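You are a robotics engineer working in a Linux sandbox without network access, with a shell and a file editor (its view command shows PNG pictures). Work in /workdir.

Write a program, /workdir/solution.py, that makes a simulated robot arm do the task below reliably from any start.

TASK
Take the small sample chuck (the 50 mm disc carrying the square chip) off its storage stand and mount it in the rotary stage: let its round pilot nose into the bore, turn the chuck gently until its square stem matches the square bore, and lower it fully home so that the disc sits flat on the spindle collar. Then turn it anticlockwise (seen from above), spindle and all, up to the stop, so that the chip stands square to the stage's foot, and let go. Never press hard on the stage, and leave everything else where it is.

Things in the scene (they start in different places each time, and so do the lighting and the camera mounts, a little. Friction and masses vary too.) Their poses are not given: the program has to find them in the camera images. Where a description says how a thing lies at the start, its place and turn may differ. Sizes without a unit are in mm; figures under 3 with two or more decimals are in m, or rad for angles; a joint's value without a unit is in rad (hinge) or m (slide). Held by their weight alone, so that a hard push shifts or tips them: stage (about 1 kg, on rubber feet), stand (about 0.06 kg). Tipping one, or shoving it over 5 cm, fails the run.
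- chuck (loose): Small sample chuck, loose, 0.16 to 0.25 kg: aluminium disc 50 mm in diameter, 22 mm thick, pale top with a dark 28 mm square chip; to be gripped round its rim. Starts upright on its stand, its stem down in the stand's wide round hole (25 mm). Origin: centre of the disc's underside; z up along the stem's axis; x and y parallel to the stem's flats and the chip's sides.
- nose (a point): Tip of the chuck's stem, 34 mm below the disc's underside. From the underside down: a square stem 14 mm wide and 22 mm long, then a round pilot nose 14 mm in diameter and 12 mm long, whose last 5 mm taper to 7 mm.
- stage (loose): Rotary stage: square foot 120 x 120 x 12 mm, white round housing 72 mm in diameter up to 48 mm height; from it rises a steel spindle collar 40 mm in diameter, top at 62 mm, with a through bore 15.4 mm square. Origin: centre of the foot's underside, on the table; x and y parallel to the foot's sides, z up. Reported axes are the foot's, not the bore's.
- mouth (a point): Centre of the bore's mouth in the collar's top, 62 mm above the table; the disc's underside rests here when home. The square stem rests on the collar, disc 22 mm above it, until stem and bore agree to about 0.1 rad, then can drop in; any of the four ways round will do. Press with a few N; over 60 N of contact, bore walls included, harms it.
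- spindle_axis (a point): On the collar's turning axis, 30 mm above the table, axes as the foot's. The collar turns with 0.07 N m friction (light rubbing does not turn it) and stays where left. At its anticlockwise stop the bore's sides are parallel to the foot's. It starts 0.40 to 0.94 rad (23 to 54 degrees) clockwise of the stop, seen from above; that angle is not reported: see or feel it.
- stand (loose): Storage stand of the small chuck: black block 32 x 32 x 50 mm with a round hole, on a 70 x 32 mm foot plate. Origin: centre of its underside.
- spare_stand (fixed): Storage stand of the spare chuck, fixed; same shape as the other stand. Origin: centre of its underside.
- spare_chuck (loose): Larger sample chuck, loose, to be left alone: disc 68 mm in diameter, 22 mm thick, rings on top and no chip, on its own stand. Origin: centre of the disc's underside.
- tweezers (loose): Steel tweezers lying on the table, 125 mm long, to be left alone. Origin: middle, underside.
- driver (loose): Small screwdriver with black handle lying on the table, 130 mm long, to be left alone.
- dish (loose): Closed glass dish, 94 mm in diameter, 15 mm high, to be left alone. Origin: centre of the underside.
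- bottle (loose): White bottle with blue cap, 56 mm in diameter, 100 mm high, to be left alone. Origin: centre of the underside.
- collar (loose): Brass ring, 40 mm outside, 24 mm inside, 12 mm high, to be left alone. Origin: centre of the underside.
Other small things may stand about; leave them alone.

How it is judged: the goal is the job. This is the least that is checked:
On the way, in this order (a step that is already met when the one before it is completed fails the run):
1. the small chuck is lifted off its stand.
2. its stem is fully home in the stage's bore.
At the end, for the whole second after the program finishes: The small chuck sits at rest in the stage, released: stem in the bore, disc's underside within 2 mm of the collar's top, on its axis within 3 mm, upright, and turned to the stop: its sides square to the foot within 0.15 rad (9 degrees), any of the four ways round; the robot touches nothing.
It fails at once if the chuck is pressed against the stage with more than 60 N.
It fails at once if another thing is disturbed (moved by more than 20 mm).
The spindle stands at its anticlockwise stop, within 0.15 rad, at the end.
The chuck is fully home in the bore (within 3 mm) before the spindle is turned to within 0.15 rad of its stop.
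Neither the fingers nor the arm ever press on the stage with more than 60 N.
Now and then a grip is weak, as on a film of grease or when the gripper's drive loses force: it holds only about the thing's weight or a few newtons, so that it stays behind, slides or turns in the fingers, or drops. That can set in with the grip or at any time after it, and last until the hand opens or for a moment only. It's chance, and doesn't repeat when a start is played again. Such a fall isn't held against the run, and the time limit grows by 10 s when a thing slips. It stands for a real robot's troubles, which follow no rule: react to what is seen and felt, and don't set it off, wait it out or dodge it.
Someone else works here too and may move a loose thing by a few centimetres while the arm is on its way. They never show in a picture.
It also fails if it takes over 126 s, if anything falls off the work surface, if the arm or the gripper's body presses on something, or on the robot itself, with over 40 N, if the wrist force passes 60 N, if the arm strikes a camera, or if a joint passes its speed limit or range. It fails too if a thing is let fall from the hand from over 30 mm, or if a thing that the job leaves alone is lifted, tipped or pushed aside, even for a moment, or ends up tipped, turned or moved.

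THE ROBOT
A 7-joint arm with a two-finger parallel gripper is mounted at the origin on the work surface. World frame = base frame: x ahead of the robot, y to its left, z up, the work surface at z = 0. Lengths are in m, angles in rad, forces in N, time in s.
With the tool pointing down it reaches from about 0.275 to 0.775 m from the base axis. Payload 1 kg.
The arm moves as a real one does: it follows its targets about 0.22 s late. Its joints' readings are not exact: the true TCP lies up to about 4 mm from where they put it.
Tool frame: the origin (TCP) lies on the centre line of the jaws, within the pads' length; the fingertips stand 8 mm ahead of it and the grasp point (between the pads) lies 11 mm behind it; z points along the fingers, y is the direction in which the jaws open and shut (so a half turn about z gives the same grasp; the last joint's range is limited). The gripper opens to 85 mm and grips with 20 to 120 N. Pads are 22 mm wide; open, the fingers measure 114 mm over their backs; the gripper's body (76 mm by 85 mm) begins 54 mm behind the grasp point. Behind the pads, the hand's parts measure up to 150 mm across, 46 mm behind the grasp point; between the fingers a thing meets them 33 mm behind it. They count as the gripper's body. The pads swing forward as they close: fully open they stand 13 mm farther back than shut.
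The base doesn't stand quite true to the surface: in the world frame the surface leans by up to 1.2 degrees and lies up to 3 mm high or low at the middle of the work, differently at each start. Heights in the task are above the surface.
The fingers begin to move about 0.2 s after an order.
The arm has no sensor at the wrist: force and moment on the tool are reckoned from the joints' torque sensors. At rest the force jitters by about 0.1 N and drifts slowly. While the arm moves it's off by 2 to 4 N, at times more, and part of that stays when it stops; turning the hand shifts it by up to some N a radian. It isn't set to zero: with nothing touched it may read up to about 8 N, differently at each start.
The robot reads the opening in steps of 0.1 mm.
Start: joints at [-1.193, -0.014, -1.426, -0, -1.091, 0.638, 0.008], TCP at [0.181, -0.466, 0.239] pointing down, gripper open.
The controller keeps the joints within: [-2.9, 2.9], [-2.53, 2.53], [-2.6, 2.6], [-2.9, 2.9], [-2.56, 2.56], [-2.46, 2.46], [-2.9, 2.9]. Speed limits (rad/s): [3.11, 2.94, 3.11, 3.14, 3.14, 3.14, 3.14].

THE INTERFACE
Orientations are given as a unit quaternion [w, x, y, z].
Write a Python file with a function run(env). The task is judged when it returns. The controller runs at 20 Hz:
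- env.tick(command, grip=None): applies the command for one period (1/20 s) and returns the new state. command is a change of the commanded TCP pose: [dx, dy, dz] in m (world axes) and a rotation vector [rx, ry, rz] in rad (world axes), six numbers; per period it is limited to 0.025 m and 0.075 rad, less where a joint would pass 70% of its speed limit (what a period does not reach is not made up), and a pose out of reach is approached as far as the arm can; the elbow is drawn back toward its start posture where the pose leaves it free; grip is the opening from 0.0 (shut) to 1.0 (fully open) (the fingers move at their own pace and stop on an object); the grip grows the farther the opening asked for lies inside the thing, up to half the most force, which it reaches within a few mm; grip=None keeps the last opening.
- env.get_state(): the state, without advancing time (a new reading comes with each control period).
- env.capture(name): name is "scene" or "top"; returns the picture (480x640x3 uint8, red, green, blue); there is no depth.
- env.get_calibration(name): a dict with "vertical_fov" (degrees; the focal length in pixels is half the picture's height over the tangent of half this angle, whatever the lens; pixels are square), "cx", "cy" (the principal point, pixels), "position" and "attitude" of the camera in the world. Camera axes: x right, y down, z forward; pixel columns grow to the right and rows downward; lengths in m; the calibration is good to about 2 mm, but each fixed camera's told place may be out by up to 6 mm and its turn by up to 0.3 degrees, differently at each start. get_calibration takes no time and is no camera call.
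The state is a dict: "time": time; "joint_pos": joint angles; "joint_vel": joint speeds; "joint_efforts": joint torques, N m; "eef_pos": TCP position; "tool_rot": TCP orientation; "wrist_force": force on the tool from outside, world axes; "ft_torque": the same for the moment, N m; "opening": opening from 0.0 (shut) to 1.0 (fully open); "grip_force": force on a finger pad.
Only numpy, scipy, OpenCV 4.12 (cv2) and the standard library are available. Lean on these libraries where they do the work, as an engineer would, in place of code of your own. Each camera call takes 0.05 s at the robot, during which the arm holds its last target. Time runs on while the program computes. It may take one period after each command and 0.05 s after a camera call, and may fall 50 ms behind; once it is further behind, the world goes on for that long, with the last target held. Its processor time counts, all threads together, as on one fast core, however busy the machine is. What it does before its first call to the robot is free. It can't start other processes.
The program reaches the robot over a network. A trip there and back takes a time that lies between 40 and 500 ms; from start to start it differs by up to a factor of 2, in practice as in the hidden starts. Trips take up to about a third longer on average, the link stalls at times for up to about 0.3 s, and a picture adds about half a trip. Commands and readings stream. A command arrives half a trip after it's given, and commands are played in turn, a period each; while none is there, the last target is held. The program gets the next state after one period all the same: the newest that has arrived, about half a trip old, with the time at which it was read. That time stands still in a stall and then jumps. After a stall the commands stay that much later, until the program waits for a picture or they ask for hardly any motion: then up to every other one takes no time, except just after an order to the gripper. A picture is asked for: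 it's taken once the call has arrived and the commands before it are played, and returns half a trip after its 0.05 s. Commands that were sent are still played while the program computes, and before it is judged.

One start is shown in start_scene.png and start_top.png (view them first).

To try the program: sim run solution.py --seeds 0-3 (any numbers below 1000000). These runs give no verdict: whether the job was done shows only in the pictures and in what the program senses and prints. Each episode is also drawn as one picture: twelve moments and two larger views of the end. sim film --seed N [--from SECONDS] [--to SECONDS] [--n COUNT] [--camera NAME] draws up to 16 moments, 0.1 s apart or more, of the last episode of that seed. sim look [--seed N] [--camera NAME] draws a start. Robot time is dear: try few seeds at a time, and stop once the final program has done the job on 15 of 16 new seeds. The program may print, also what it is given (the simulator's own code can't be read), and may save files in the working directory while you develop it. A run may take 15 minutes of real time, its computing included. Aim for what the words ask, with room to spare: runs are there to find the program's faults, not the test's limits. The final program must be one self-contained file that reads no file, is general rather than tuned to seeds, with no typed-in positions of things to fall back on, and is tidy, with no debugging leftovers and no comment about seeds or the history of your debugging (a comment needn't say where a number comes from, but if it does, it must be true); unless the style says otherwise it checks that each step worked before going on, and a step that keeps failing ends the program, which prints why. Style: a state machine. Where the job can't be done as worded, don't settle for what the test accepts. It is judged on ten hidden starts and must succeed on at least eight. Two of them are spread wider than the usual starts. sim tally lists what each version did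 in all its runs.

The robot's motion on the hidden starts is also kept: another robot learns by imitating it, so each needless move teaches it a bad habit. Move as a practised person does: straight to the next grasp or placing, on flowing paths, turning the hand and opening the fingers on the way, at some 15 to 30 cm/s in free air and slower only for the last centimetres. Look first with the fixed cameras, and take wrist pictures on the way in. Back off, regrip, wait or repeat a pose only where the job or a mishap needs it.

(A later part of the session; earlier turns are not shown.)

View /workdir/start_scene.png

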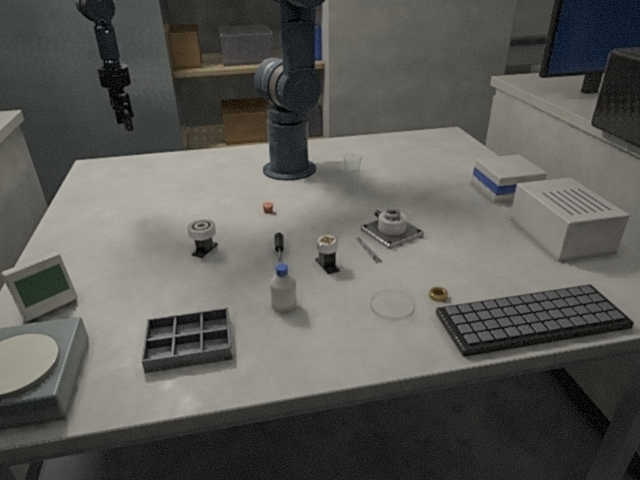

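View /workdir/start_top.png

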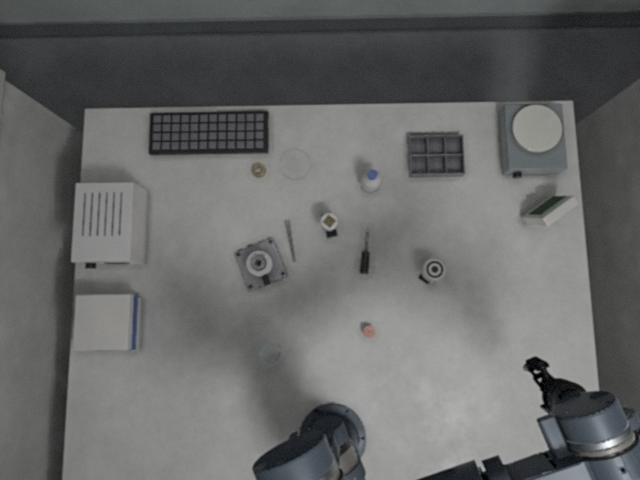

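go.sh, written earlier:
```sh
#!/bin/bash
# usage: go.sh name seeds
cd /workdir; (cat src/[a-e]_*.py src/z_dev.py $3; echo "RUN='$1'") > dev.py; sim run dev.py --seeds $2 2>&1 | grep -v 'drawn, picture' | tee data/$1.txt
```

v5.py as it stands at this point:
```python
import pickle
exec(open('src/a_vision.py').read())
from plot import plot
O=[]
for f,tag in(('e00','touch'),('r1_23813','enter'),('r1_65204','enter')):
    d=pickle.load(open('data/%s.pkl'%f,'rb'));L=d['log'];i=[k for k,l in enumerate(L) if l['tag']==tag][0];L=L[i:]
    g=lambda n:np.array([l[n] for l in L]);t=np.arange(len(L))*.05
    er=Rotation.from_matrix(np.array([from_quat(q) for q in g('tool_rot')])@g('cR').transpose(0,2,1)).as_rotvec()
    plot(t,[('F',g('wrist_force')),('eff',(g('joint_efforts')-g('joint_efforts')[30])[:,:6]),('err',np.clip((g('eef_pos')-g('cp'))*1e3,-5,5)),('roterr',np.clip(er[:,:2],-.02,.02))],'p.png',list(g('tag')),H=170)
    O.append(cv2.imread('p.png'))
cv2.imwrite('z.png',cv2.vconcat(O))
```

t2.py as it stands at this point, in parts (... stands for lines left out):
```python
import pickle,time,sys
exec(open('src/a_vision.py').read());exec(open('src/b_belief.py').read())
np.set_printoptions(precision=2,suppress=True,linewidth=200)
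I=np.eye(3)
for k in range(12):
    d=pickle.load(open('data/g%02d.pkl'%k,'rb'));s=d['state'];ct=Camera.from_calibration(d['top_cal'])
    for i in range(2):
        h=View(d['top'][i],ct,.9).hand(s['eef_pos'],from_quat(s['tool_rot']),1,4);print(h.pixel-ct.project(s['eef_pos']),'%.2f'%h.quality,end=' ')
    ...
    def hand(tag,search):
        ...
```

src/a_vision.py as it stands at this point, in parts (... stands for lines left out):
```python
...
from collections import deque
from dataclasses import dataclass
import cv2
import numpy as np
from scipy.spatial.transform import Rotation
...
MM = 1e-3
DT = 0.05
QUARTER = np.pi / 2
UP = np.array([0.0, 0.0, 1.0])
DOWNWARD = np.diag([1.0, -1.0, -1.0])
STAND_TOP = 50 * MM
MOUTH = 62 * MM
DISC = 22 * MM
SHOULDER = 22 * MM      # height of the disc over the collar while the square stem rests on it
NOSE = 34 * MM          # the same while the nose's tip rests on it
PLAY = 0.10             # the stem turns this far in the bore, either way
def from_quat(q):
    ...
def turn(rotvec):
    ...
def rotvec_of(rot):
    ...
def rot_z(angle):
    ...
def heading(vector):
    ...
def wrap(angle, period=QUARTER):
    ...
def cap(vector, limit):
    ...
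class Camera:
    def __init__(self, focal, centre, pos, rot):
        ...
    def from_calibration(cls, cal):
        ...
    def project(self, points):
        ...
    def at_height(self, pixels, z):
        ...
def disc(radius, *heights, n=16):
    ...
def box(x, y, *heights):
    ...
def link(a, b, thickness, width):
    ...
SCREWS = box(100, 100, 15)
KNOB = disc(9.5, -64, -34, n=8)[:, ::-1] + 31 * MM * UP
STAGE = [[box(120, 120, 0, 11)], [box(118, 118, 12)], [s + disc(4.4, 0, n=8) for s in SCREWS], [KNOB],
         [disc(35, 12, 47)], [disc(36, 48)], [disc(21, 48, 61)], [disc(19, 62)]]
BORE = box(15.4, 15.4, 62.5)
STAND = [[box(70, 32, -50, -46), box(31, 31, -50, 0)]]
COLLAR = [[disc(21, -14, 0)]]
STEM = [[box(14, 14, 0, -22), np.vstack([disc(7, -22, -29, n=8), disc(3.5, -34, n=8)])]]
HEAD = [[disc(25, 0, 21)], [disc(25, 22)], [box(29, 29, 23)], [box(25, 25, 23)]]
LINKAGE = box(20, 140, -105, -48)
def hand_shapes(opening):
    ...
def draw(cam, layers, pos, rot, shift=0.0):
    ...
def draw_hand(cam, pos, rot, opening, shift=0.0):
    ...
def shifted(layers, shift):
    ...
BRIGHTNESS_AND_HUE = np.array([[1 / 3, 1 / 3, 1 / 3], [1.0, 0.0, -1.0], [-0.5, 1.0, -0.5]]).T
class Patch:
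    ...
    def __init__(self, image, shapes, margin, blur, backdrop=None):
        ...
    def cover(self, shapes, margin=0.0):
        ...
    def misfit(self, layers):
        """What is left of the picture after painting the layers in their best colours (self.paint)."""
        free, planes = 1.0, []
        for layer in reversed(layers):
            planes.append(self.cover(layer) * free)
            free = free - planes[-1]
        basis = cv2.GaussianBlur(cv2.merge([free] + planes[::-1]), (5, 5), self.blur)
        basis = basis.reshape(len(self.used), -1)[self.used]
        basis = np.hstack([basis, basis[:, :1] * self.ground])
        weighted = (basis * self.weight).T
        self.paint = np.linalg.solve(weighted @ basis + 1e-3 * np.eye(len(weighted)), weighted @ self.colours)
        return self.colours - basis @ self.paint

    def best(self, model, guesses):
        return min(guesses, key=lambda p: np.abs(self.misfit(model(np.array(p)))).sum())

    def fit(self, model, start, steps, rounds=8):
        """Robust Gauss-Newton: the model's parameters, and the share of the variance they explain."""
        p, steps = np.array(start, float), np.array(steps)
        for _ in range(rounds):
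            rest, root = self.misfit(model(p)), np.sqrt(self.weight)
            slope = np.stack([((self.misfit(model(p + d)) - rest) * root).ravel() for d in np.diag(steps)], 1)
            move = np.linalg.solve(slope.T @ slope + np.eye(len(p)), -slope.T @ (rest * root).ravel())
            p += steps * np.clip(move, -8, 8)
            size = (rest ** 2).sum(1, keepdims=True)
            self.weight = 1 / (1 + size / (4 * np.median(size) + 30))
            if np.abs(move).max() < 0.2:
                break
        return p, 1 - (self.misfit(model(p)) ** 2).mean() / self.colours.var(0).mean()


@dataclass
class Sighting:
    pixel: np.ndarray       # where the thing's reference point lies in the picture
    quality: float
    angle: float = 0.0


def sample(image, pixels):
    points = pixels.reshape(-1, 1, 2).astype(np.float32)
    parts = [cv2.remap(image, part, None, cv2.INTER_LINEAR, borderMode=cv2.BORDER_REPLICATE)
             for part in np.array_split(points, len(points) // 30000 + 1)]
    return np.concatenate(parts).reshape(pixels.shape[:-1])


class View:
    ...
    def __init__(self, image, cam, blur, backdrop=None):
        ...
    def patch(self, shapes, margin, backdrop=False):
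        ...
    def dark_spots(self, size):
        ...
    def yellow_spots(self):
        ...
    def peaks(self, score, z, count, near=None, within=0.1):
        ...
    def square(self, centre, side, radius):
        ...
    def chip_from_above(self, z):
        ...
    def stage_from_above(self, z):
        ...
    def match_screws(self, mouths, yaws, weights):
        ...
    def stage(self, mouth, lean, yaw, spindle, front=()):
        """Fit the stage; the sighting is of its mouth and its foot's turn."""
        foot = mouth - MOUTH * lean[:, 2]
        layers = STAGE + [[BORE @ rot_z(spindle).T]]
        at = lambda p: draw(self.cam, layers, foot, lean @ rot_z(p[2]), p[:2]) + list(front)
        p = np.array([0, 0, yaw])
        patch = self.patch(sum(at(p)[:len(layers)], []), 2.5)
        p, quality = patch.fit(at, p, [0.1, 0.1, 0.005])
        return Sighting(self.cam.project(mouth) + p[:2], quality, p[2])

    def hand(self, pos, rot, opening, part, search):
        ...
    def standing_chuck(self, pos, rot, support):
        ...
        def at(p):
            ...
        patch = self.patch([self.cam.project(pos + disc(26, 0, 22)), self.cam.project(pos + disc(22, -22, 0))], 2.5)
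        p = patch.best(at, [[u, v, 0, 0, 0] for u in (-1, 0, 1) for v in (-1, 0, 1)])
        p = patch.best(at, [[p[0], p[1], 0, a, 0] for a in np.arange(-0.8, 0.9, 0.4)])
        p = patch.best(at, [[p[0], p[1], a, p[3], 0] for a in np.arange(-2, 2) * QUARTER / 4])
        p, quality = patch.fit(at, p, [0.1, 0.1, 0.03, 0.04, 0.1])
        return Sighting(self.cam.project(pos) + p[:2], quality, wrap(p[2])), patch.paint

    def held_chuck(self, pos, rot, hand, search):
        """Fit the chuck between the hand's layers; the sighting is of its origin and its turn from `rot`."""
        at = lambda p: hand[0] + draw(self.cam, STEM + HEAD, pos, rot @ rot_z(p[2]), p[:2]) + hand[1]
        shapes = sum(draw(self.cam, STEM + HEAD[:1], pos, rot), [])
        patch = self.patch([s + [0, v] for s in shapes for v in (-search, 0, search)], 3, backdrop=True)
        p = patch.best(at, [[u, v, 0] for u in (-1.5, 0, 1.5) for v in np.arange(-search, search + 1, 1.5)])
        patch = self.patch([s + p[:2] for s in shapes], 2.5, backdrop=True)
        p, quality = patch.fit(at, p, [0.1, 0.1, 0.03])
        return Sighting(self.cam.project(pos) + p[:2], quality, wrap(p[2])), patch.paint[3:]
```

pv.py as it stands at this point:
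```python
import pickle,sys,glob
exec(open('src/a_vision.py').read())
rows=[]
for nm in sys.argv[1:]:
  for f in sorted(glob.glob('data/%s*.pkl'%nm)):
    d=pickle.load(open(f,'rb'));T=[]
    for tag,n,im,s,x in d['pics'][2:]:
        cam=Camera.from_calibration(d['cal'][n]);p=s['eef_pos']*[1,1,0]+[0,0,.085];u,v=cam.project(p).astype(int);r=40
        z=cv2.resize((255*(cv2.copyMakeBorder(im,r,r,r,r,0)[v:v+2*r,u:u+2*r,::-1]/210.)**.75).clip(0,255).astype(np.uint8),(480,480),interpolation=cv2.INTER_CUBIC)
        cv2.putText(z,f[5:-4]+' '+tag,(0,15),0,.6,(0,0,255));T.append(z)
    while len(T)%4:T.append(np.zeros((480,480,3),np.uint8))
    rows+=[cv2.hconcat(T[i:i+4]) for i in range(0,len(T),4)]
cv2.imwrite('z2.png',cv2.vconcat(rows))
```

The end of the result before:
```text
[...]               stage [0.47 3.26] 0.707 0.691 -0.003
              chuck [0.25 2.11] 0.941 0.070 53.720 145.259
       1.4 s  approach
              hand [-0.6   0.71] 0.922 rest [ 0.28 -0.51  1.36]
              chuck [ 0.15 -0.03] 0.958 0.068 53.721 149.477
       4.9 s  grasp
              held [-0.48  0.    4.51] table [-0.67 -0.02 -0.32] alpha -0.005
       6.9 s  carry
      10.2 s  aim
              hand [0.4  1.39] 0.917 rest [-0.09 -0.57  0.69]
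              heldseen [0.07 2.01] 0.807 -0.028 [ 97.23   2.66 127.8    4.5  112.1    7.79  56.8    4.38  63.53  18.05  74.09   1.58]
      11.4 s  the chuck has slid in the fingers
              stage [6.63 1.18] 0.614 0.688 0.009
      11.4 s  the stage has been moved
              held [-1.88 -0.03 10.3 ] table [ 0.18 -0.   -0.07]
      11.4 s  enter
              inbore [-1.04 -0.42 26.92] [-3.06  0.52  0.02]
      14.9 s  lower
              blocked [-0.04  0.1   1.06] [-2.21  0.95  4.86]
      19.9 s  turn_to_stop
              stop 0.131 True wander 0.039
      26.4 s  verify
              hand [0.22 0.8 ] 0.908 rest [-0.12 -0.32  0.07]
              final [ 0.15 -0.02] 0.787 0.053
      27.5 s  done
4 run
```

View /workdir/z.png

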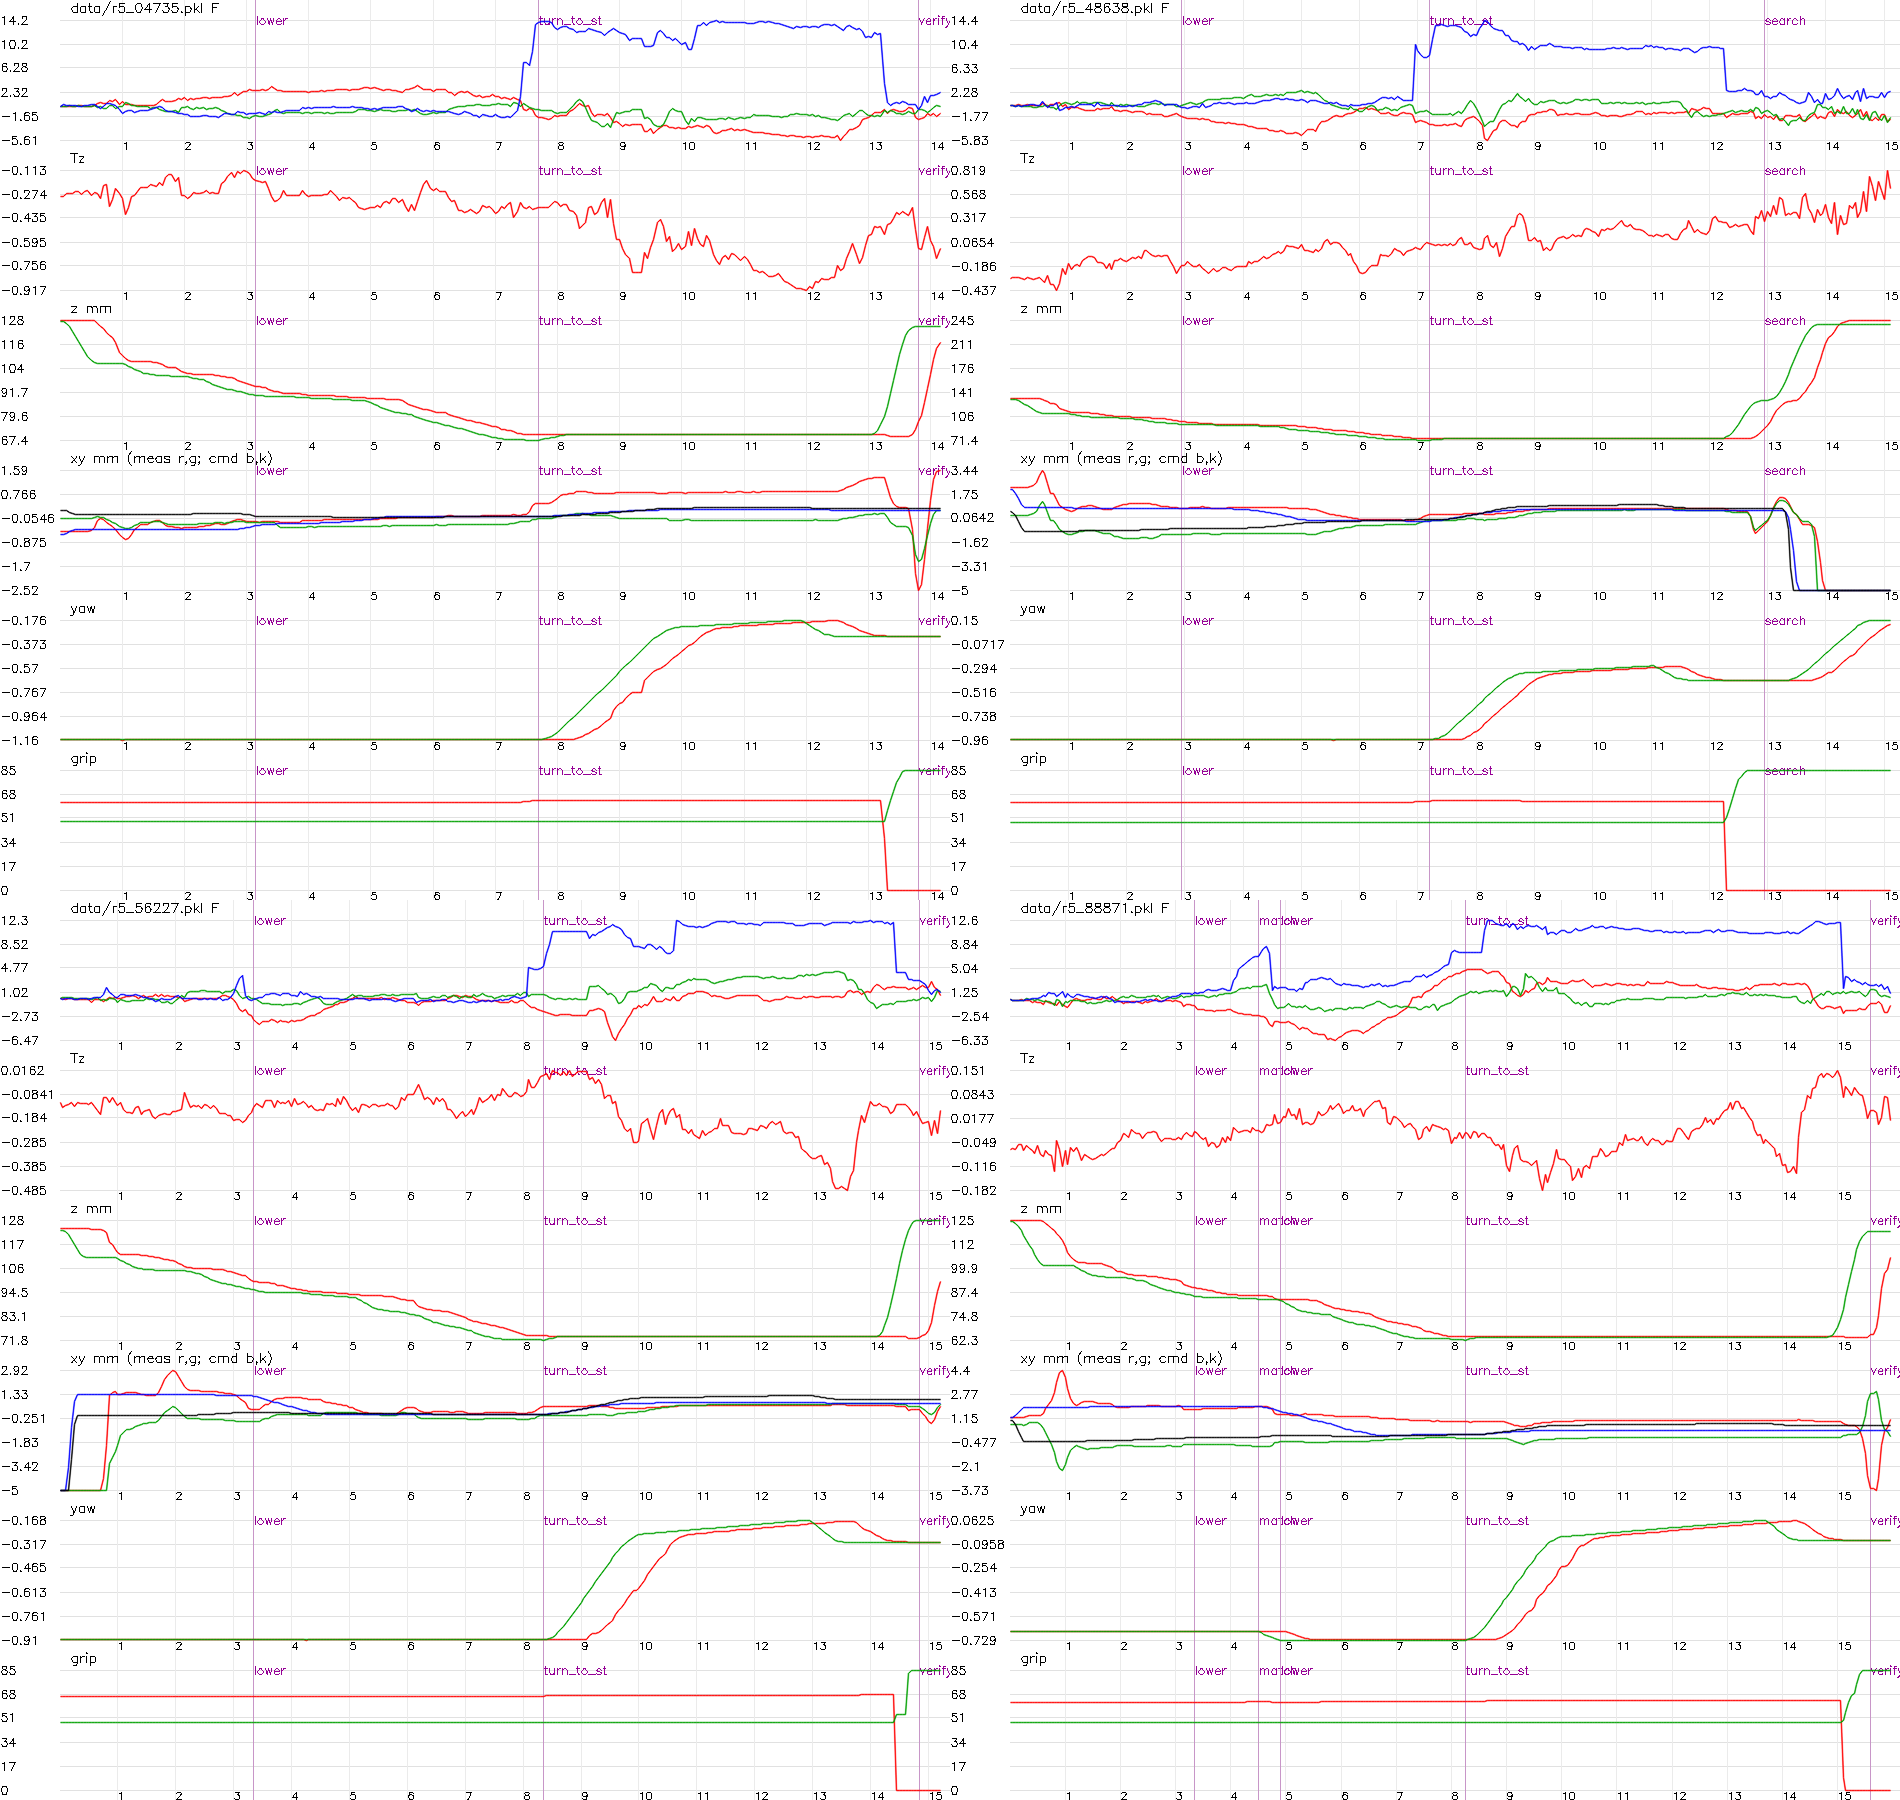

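```bash
cd /workdir; cat > xdrop.py <<'E'
_carry=Job.carry
def carry(self):
    n=[0];step=self.arm.step;rng=np.random.default_rng(int(self.foot*1e6)%1000);when=rng.integers(14,40)
    self.ndrop=getattr(self,'ndrop',0)+1
    if self.ndrop>1:return _carry(self)
    def st(p,r,g=None):
        n[0]+=1;step(p,r,0.62 if n[0]==when else GRIP if n[0]==when+8 else g)
    self.arm.step=st;r=_carry(self)
    while n[0]<when+9:self.arm.hold(1)
    self.arm.step=step;dbg('dropped at',when);return r
Job.carry=carry
E
./go.sh d1 20-25 xdrop.py | grep -v -e 'hand \[' -e 'stage \[' -e held; cat > t6.py <<'E'
import pickle,glob
exec(open('src/a_vision.py').read());exec(open('src/b_belief.py').read())
T=[]
for f in sorted(glob.glob('data/r5_*.pkl')):
    d=pickle.load(open(f,'rb'));B=Belief({n:Camera.from_calibration(d['cal'][n]) for n in('top','scene')});bg=d['pics'][1][2];row=[]
    for tag,n,im,s,x in d['pics']:
        if tag in('approach','aim') and len(row)<(1 if tag=='approach' else 2):
            B.x=x;V=View(im,B.camera('scene'),.72,bg);p,R=B.tcp(s['eef_pos']),from_quat(s['tool_rot'])
            h=V.hand(p,R,s['opening'],LINKAGE,4);L=sum(draw_hand(V.cam,p,R,s['opening'],h.pixel-V.cam.project(p)),[])
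            u,v=h.pixel.astype(int)-[40,58];z=cv2.resize((255*(im[v:v+80,u:u+80,::-1]/200.)**.6).clip(0,255).astype(np.uint8),None,fx=6,fy=6,interpolation=cv2.INTER_CUBIC)
            for l in L:
                for sh in l:cv2.polylines(z,[cv2.convexHull(((sh-[u,v]+.5)*6).astype(np.int32))],True,(0,255,0),1)
            row.append(z)
    T.append(cv2.vconcat(row))
cv2.imwrite('z.png',cv2.hconcat(T))
T=[]
for f in sorted(glob.glob('data/d1_*.pkl')):
    d=pickle.load(open(f,'rb'));P={n:im for t,n,im,s,x in d['pics']}
    T.append(cv2.hconcat([cv2.resize(P[n][sl][:,:,::-1],None,fx=1.4,fy=1.4,interpolation=cv2.INTER_CUBIC) for n,sl in(('top',np.s_[110:370,150:500]),('scene',np.s_[140:400,130:480]))]))
    cv2.putText(T[-1],f,(0,15),0,.6,(0,0,255))
cv2.imwrite('z2.png',cv2.vconcat([cv2.hconcat(T[i:i+2]) for i in range(0,len(T)-1,2)]))
E
python3 t6.py
```

View /workdir/z.png

View /workdir/z2.png

```text
seed 20: ran (18.57 s, 0.57 s of it while the program computed)
  peaks (forces smoothed over 0.04 s; joint_speed as a share of its limit): {'wrist_N': 20.04, 'joint_speed': 0.35}; upsets: ['stage was moved 26 mm at 8.8 s']
  printed:
    name d1_08975
       0.0 s  survey
              chuck [-0.86 -1.71] 0.951 0.024 30.430 112.442
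       0.9 s  approach
              chuck [-0.14  0.  ] 0.952 0.039 32.796 123.071
       4.4 s  grasp
       6.3 s  carry
              dropped at 32
       8.9 s  lost
              chuck [ 4.53 19.71] 0.526 0.270 156.797 36.123
              chuck [ 4.1  21.96] 0.640 0.365 155.698 62.169
              chuck [-6.23 -8.17] 0.740 0.331 52.191 165.571
       9.8 s  approach
              chuck [-27.47 -11.62] 0.310 0.639 171.206 173.665
              chuck [ 4.8  23.08] 0.510 0.192 137.938 44.484
              chuck [ 19.79 -22.55] 0.324 0.298 168.184 171.710
      13.2 s  the chuck is not where it was
      13.2 s  search
              chip None
    Giving up: fallen.
seed 21: ran (16.19 s, 0.37 s of it while the program computed)
  peaks (forces smoothed over 0.04 s; joint_speed as a share of its limit): {'wrist_N': 25.47, 'joint_speed': 0.32}
  printed:
    name d1_98465
       0.0 s  survey
              chuck [-1.33 -1.95] 0.775 -0.006 62.469 108.518
       1.3 s  approach
              chuck [ 0.46 -0.34] 0.777 -0.005 66.082 110.817
       5.4 s  grasp
       7.5 s  carry
              dropped at 25
       9.9 s  lost
              chuck [ 0.37 10.34] 0.689 -0.219 75.465 68.881
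              chuck [-7.42 24.26] 0.454 0.174 112.763 134.294
              chuck [19.42  7.72] 0.855 -0.090 150.346 149.893
      11.0 s  search
              chip None
    Giving up: fallen.
seed 22: ran (40.18 s, 0.76 s of it while the program computed)
  peaks (forces smoothed over 0.04 s; joint_speed as a share of its limit): {'wrist_N': 25.7, 'joint_speed': 0.35}
  printed:
    name d1_95402
       0.0 s  survey
              chuck [ 0.65 -0.72] 0.874 -0.005 65.643 129.106
       1.1 s  approach
              chuck [ 0.06 -0.06] 0.888 0.001 65.102 130.051
       5.5 s  grasp
       7.5 s  carry
              dropped at 30
       9.9 s  aim
      10.8 s  lost
              chuck [-2.12 11.07] 0.592 0.466 86.249 66.297
              chuck [29.14 -6.7 ] 0.751 0.127 146.038 143.812
              chuck [ 4.14 -9.06] 0.714 0.761 68.439 123.736
      11.9 s  approach
              chuck [ 4.56 -4.81] 0.729 0.766 64.337 105.034
      14.8 s  the chuck has been moved
      14.8 s  grasp
      17.2 s  no firm grip
      17.2 s  let_go
      18.4 s  lost
              chuck [-1.2 -5. ] 0.639 0.087 94.210 148.413
      19.6 s  approach
              chuck [-0.51 -2.5 ] 0.655 -0.247 93.223 148.681
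      21.5 s  grasp
      23.4 s  no firm grip
      23.4 s  let_go
      24.7 s  lost
              chuck [1.65 5.1 ] 0.728 0.538 69.588 99.712
      25.8 s  approach
              chuck [0.61 3.49] 0.745 0.582 68.095 100.944
      27.6 s  grasp
      29.5 s  no firm grip
      29.5 s  let_go
      30.8 s  lost
              chuck [22.82 -1.07] 0.760 -0.770 148.852 149.388
              chuck [-27.32   5.75] 0.170 -0.459 146.049 144.123
              chuck [-0.12 -4.11] 0.593 0.361 99.195 149.814
      31.9 s  approach
              chuck [23.78  5.67] 0.591 -0.602 148.162 148.023
              chuck [23.73  1.01] 0.848 0.215 149.544 149.357
              chuck [-26.24   5.13] 0.513 -0.454 145.621 137.936
      33.7 s  the chuck is not where it was
      33.7 s  search
              chip None
    Giving up: fallen.
seed 23: ran (36.07 s, 0.51 s of it while the program computed)
  peaks (forces smoothed over 0.04 s; joint_speed as a share of its limit): {'wrist_N': 26.19, 'joint_speed': 0.34}; upsets: ['stage was moved 27 mm at 3.3 s']
  printed:
    name d1_77265
       0.0 s  survey
              chuck [ 1.54 -1.9 ] 0.905 0.028 51.859 124.177
       0.9 s  approach
              chuck [-0.02 -0.04] 0.873 0.023 51.482 125.367
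       4.1 s  grasp
       5.8 s  carry
              dropped at 21
       7.4 s  lost
              chuck [ 0.42 -0.51] 0.924 -0.000 53.089 129.322
       8.4 s  approach
              chuck [ 0.37 -0.33] 0.896 -0.047 52.614 129.479
      10.1 s  grasp
      11.9 s  carry
      14.0 s  aim
      14.8 s  the stage has been moved
      14.8 s  enter
              inbore [-0.04 -0.33 26.94] [-0.82  0.21  0.48]
      18.2 s  lower
              blocked [0.41 0.4  9.6 ] [ 0.55 -3.59  4.77]
              blocked [0.42 0.78 2.67] [ 0.25 -4.41  5.4 ]
      25.2 s  turn_to_stop
              stop 0.121 False wander 0.065
      31.4 s  search
              chip Sighting(pixel=array([349.05, 200.59]), quality=np.float64(0.9662900091593334), angle=np.float64(-0.12236732059270397))
              chuck [ 0.32 -1.91] 0.797 -0.039 55.998 125.759
              found [657.44 -63.09  63.48] 0.015
      34.6 s  done
seed 24: ran (20.06 s, 0.43 s of it while the program computed)
  peaks (forces smoothed over 0.04 s; joint_speed as a share of its limit): {'wrist_N': 24.54, 'joint_speed': 0.29}; upsets: ['stage was moved 35 mm at 8.7 s']
  printed:
    name d1_98832
       0.0 s  survey
              chuck [-0.89  3.08] 0.932 -0.020 35.253 126.252
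       1.1 s  approach
              chuck [ 0.06 -0.06] 0.942 0.013 36.903 126.620
       4.4 s  grasp
       6.4 s  carry
              dropped at 36
       9.2 s  aim
      10.3 s  lost
              chuck [1.97 8.83] 0.772 -0.267 21.782 38.743
      11.4 s  approach
              chuck [2.33 7.71] 0.656 -0.535 31.582 39.478
              chuck [3.85 8.52] 0.557 -0.335 127.713 40.362
              chuck [-1.24 15.34] 0.688 -0.530 135.488 27.594
      14.6 s  the chuck is not where it was
      14.6 s  search
              chip None
    Giving up: fallen.
seed 25: ran (19.75 s, 0.38 s of it while the program computed)
  peaks (forces smoothed over 0.04 s; joint_speed as a share of its limit): {'wrist_N': 26.84, 'joint_speed': 0.21}
  printed:
    name d1_24856
       0.0 s  survey
              chuck [-0.39  0.57] 0.924 -0.065 40.452 115.740
       1.3 s  approach
              chuck [-0.02  0.01] 0.923 -0.059 40.854 116.881
       5.0 s  grasp
       7.0 s  carry
              dropped at 20
       9.0 s  aim
      10.0 s  lost
              chuck [0.36 9.39] 0.803 0.215 29.193 44.842
      11.2 s  approach
              chuck [1.47 7.72] 0.538 -0.302 125.042 40.683
              chuck [ 1.26 12.55] 0.638 -0.219 111.498 32.564
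              chuck [ 1.5  11.11] 0.757 0.347 138.633 34.741
      13.7 s  the chuck is not where it was
      13.7 s  search
              chip None
    Giving up: fallen.
6 run
```

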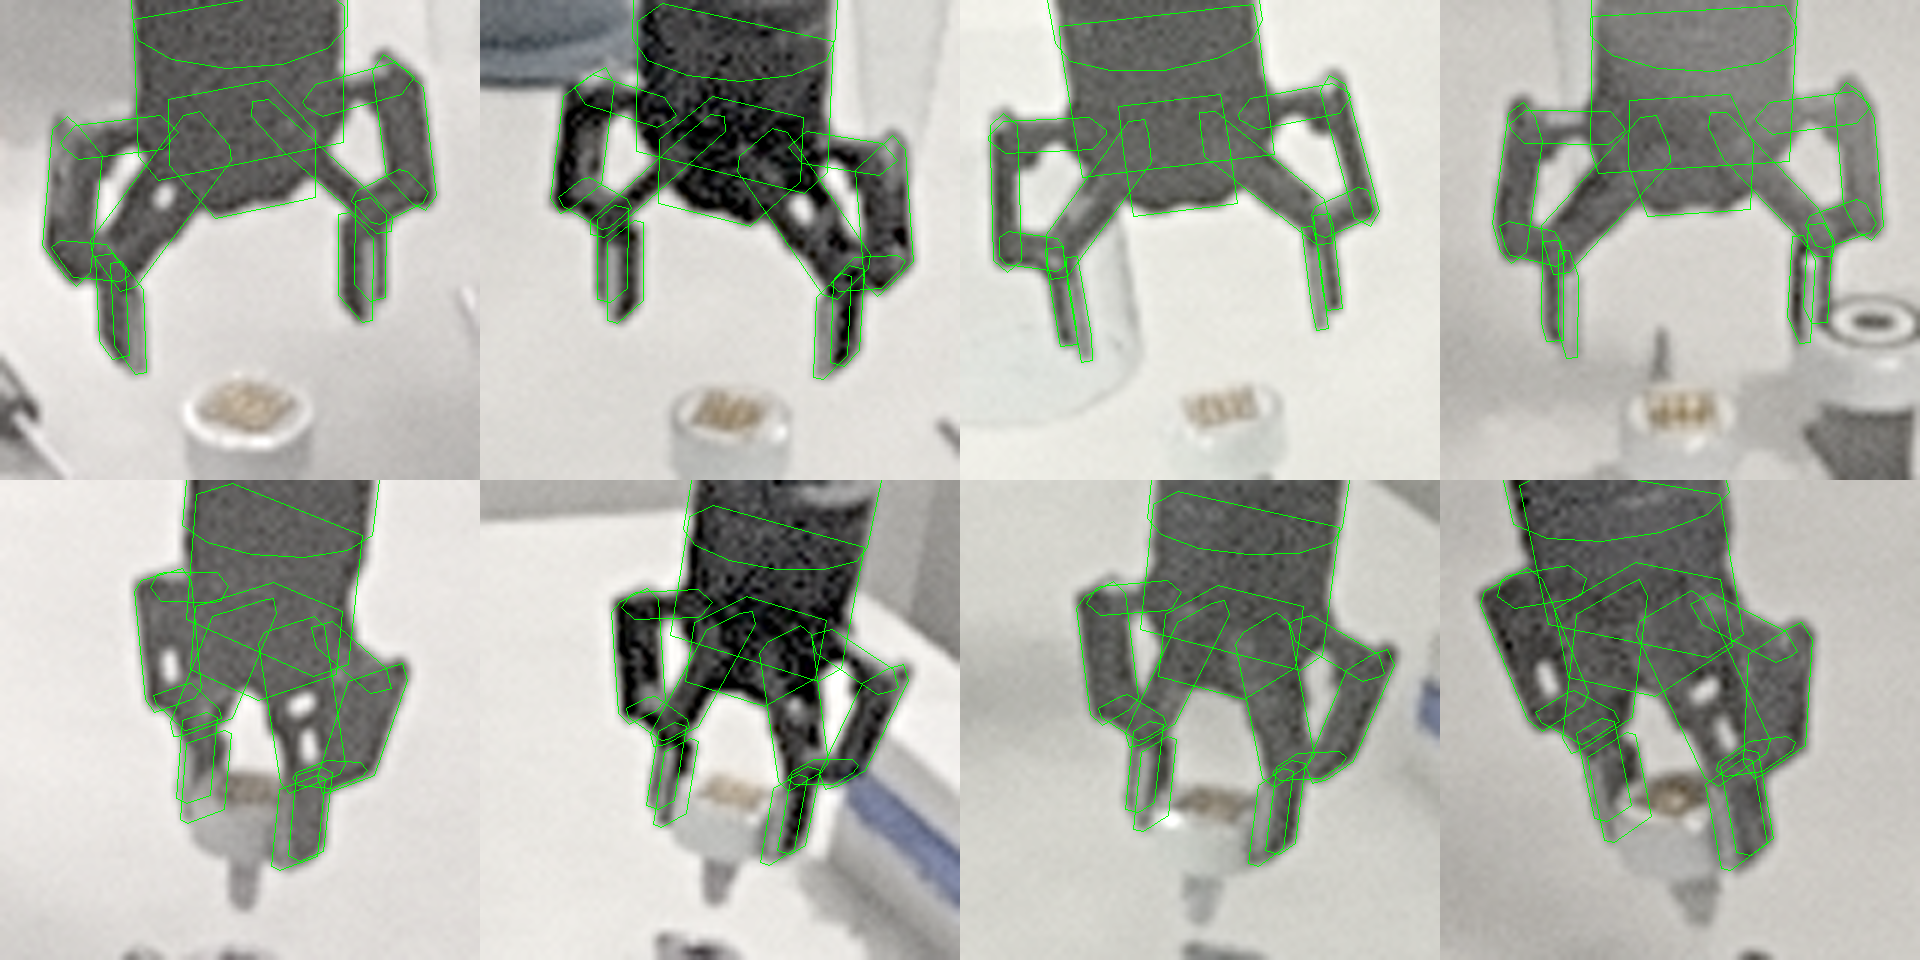

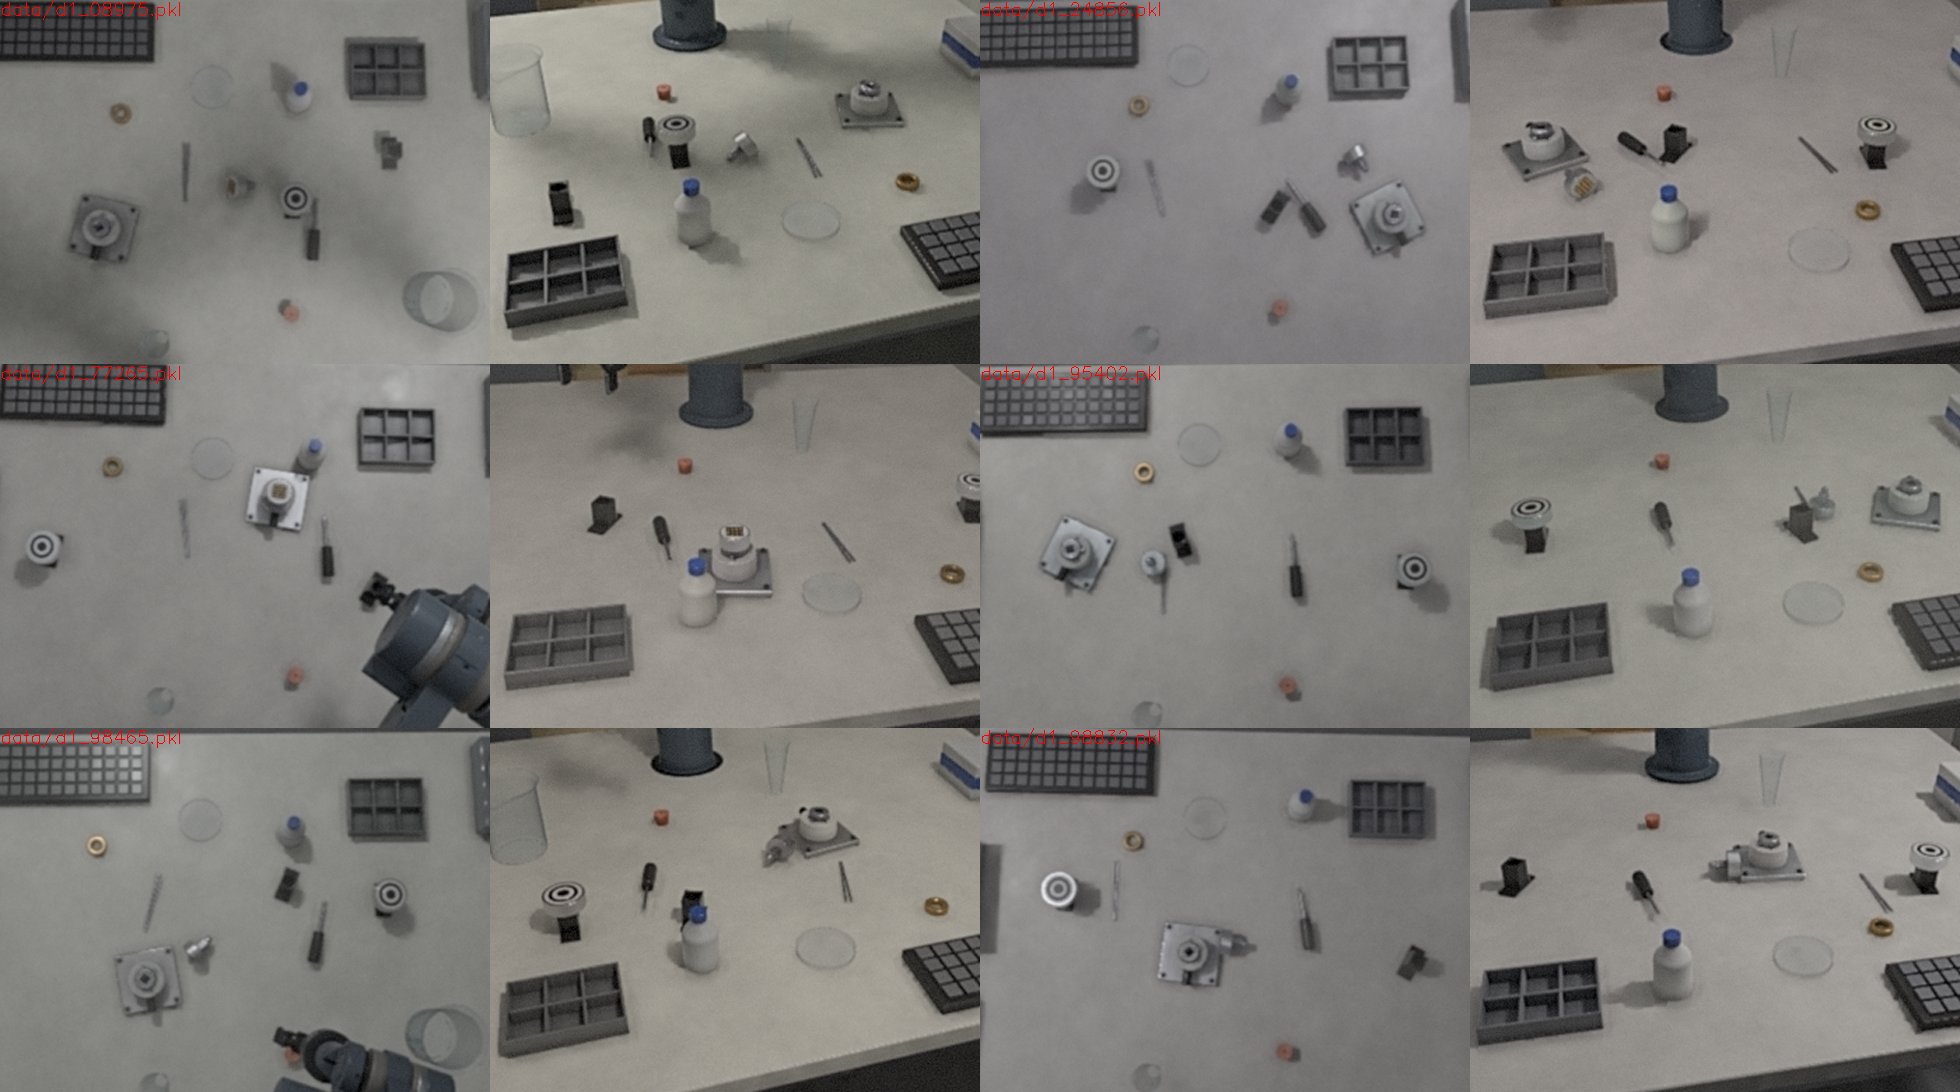

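```bash
cd /workdir; python3 - <<'E'
s=open('src/a_vision.py').read()
def cut(a,b,new):
    global s
    i=s.index(a);j=s.index(b,i) if b else len(s);s=s[:i]+new+s[j:]
cut("    def fit(self, model","@dataclass",'''    def fit(self, model, start, steps, rounds=8):
        return refine([(self, model)], start, steps, rounds)


def refine(fits, start, steps, rounds):
    """Robust Gauss-Newton over (patch, model) pairs: the parameters, and the share of variance explained."""
    p, steps = np.array(start, float), np.array(steps)
    misfits = lambda q: [patch.misfit(model(q)) for patch, model in fits]
    weighted = lambda rests: np.concatenate([(r * np.sqrt(f[0].weight)).ravel() for r, f in zip(rests, fits)])
    for _ in range(rounds):
        rests = misfits(p)
        here = weighted(rests)
        slope = np.stack([weighted(misfits(p + d)) - here for d in np.diag(steps)], 1)
        move = np.linalg.solve(slope.T @ slope + np.eye(len(p)), -slope.T @ here)
        p += steps * np.clip(move, -8, 8)
        for rest, (patch, _) in zip(rests, fits):
            size = (rest ** 2).sum(1, keepdims=True)
            patch.weight = 1 / (1 + size / (4 * np.median(size) + 30))
        if np.abs(move).max() < 0.2:
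            break
    return p, np.mean([1 - (r ** 2).mean() / f[0].colours.var(0).mean() for r, f in zip(misfits(p), fits)])


''')
s=s.replace("foot = mouth - MOUTH * lean[:, 2]","foot = mouth - (MOUTH + 0.8 * MM) * lean[:, 2]")
cut("    def held_chuck",None,'''    def held_chuck(self, pos, rot, hand, search, hinge=None):
        """Fit the chuck between the hand's layers: its origin and, if asked, its tilt about `hinge`."""
        def at(p):
            tilt = np.eye(3) if hinge is None else turn(hinge * p[2])
            return hand[0] + draw(self.cam, STEM + HEAD, pos, tilt @ rot, p[:2]) + hand[1]
        shapes = sum(draw(self.cam, STEM + HEAD[:1], pos, rot), [])
        patch = self.patch([s + [0, v] for s in shapes for v in (-search, 0, search)], 3, backdrop=True)
        p = patch.best(at, [[u, v, 0] for u in (-1.5, 0, 1.5) for v in np.arange(-search, search + 1, 1.5)])
        patch = self.patch([s + p[:2] for s in shapes], 2.5 if hinge is None else 4, backdrop=True)
        p, quality = patch.fit(at, p, [0.1, 0.1, 0.01])
        return Sighting(self.cam.project(pos) + p[:2], quality, p[2])

    def change(self):
        """How much each pixel differs from the backdrop, broad changes of light aside."""
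        ratio = np.log((self.image.astype(np.float32) + 20) / (self.backdrop.astype(np.float32) + 20))
        ratio = cv2.GaussianBlur(ratio, (0, 0), 0.8)
        broad = cv2.medianBlur(np.clip(128 + 200 * ratio, 0, 255).astype(np.uint8), 41)
        return np.clip(np.abs(ratio - (broad - np.float32(128)) / 200).max(2) - 0.03, 0, 0.15)

    def clutter(self):
        """1 where the picture shows something other than bare table."""
        plain = cv2.medianBlur(self.image, 61)
        odd = cv2.absdiff(cv2.GaussianBlur(self.image, (0, 0), 0.8), plain).max(2) > 12
        return cv2.morphologyEx(odd.astype(np.float32), cv2.MORPH_CLOSE, np.ones((7, 7)))


# The ways a fallen chuck rests: its axis's angle from upright, and the height of the disc's middle.
ON_NOSE, ON_RIM, ON_FACE = (1.016, 27 * MM), (QUARTER, 25 * MM), (np.pi, 12 * MM)
TUMBLED_STEM = [[disc(8, 0, -22, n=8), STEM[0][1]]]


def tumbled(azimuth, tilt):
    return rot_z(azimuth) @ turn([0, tilt, 0])


def draw_fallen(cam, p):
    """The chuck with its disc's middle at p[:3], its axis turned to azimuth p[3] and tilt p[4]."""
    rot = tumbled(p[3], p[4])
    if (cam.pos - p[:3]) @ rot[:, 2] > 0:
        layers = TUMBLED_STEM + HEAD[:2] + [[disc(16, 23, n=8)]]
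    else:
        layers = HEAD[:1] + [[disc(25, 0)]] + TUMBLED_STEM
    return draw(cam, layers, p[:3] - rot[:, 2] * DISC / 2, rot)


def find_fallen(top, scene, table):
    """The pose (as for draw_fallen) that best explains what is new in both pictures, and its quality."""
    new_top, new_scene = (cv2.GaussianBlur(v.change(), (0, 0), 4) for v in (top, scene))
    spots = top.peaks(new_top, 25 * MM, 25)
    both = sample(new_top, top.cam.project(spots)) * sample(new_scene, scene.cam.project(spots))
    azimuths = np.arange(12) * np.pi / 6
    guesses = []
    for spot in spots[np.argsort(-both)[:6]]:
        fits = [(v.patch([v.cam.project(spot + disc(40, -22, 22))], 1, True), lambda p, v=v: draw_fallen(v.cam, p))
                for v in (top, scene)]
        left = lambda p: np.mean([patch.misfit(model(p)).var() / patch.misfit([]).var() for patch, model in fits])
        for (tilt, height), turns in ((ON_NOSE, azimuths), (ON_RIM, azimuths), (ON_FACE, [0.0])):
            middle = table(spot, height)
            poses = [np.array([*(middle + 5 * MM * tumbled(a, tilt)[:, 2] * [1, 1, 0]), a, tilt]) for a in turns]
            pose, _ = refine(fits, min(poses, key=left), [MM, MM, 0.3 * MM, 0.04, 1e-6], 4)
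            guesses.append((left(pose), pose))
    found = []
    for _, pose in sorted(guesses, key=lambda g: g[0])[:3]:
        fits = [(v.patch(sum(draw_fallen(v.cam, pose), []), 4, True), lambda p, v=v: draw_fallen(v.cam, p))
                for v in (top, scene)]
        pose, _ = refine(fits, pose, [0.3 * MM] * 3 + [0.02, 1e-6], 8)
        found.append((1 - np.mean([patch.misfit(model(pose)).var() / patch.misfit([]).var() for patch, model in fits]), pose))
    return max(found, key=lambda f: f[0], default=(0.0, None)), guesses, found
''')
s=s.replace("cv2.merge([free] + planes[::-1])","cv2.merge([free] + planes[::-1])").replace("free, planes = 1.0, []","free, planes = np.ones(self.size[::-1], np.float32), []")
open('src/a_vision.py','w').write(s)
E
cat > t7.py <<'E'
import pickle,glob,time,sys
exec(open('src/a_vision.py').read());exec(open('src/b_belief.py').read())
np.set_printoptions(precision=3,suppress=True,linewidth=200)
T=[]
for f in sorted(sum([glob.glob('data/%s*.pkl'%a) for a in sys.argv[1:]],[])):
  d=pickle.load(open(f,'rb'));B=Belief({n:Camera.from_calibration(d['cal'][n]) for n in('top','scene')})
  for i,(tag,n,im,s,x) in enumerate(d['pics'][:-1]):
    if n!='top' or i==0 or View(im,B.camera('top'),.85).chip_from_above(.062) and View(im,B.camera('top'),.85).chip_from_above(.062).quality>.85:continue
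    B.x=x if 'd1' not in f else [p for p in d['pics'] if p[0]=='lost'][0][4]
    top=View(im,B.camera('top'),.85,d['pics'][0][2]);sc=View(d['pics'][i+1][2],B.camera('scene'),.72,d['pics'][1][2]);t=time.time()
    r=find_fallen(top,sc,B.over_table);(q,p)=r[0] if len(r)==3 else r;print(f,q,p,'z',p[2]-B.over_table(p,0)[2],time.time()-t)
    if len(r)==3:
      print('   ',[(round(float(g[0]),2),g[1][[0,1,4]]) for g in sorted(r[1],key=lambda g:g[0])[:6]],[round(float(x[0]),2) for x in r[2]])
    row=[]
    for V in(top,sc):
        u,v=V.cam.project(p[:3]).astype(int)-25;z=cv2.resize((255*(V.image[v:v+50,u:u+50,::-1]/200.)**.9).clip(0,255).astype(np.uint8),None,fx=6,fy=6,interpolation=cv2.INTER_CUBIC)
        for l in draw_fallen(V.cam,p):
            for sh in l:cv2.polylines(z,[cv2.convexHull(((sh-[u,v]+.5)*6).astype(np.int32))],True,(0,255,0),1)
        row.append(z)
    T.append(cv2.hconcat(row))
while len(T)%3:T.append(T[0]*0)
cv2.imwrite('z.png',cv2.vconcat([cv2.hconcat(T[i:i+3]) for i in range(0,len(T),3)]))
E
OMP_NUM_THREADS=1 python3 t7.py d1 | sed 's/array//g'
```

View /workdir/z.png

```text
data/d1_08975.pkl 0.35927826103575766 [0.556 0.013 0.036 2.654 1.016] z 0.03563053643644307 0.7715141773223877
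    [(0.64, ([ 0.56 , -0.009,  1.571])), (0.66, ([ 0.549, -0.014,  1.016])), (0.67, ([0.553, 0.015, 1.016])), (0.68, ([0.563, 0.011, 1.571])), (0.68, ([0.551, 0.015, 3.142])), (0.74, ([ 0.552, -0.009,  3.142]))] [0.32, 0.35, 0.36]
data/d1_24856.pkl 0.6895767947081444 [ 0.484 -0.181  0.021  2.117  1.016] z 0.018631131469601082 0.7978439331054688
    [(0.46, ([ 0.502, -0.107,  1.571])), (0.46, ([ 0.485, -0.18 ,  1.016])), (0.52, ([ 0.443, -0.064,  1.016])), (0.56, ([ 0.578, -0.266,  3.142])), (0.57, ([ 0.574, -0.266,  1.016])), (0.59, ([ 0.433, -0.063,  1.571]))] [0.66, 0.69, 0.43]
data/d1_95402.pkl 0.5755261836059824 [0.522 0.063 0.02  3.22  1.571] z 0.020025796578952332 0.7731108665466309
    [(0.47, ([0.532, 0.073, 1.016])), (0.52, ([0.523, 0.066, 1.571])), (0.53, ([0.589, 0.111, 1.571])), (0.65, ([0.515, 0.147, 1.016])), (0.69, ([0.527, 0.067, 3.142])), (0.71, ([0.591, 0.105, 1.016]))] [0.51, 0.58, 0.57]
data/d1_98465.pkl 0.657671162017951 [ 0.64  -0.106  0.034  1.133  1.571] z 0.03160342115129651 0.7755248546600342
    [(0.33, ([ 0.641, -0.105,  1.571])), (0.5, ([0.49 , 0.081, 1.571])), (0.51, ([ 0.014, -0.301,  1.016])), (0.51, ([ 0.007, -0.305,  1.571])), (0.53, ([0.48 , 0.076, 1.016])), (0.58, ([ 0.009, -0.303,  3.142]))] [0.66, 0.55, 0.5]
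data/d1_98832.pkl 0.7722513202038035 [ 0.479 -0.368  0.028  1.245  1.571] z 0.03248438909778128 0.7736825942993164
    [(0.21, ([ 0.479, -0.368,  1.571])), (0.34, ([ 0.478, -0.367,  1.016])), (0.56, ([0.429, 0.084, 1.571])), (0.56, ([ 0.494, -0.012,  1.571])), (0.56, ([ 0.478, -0.371,  3.142])), (0.58, ([ 0.496, -0.011,  1.016]))] [0.77, 0.61, 0.44]
```

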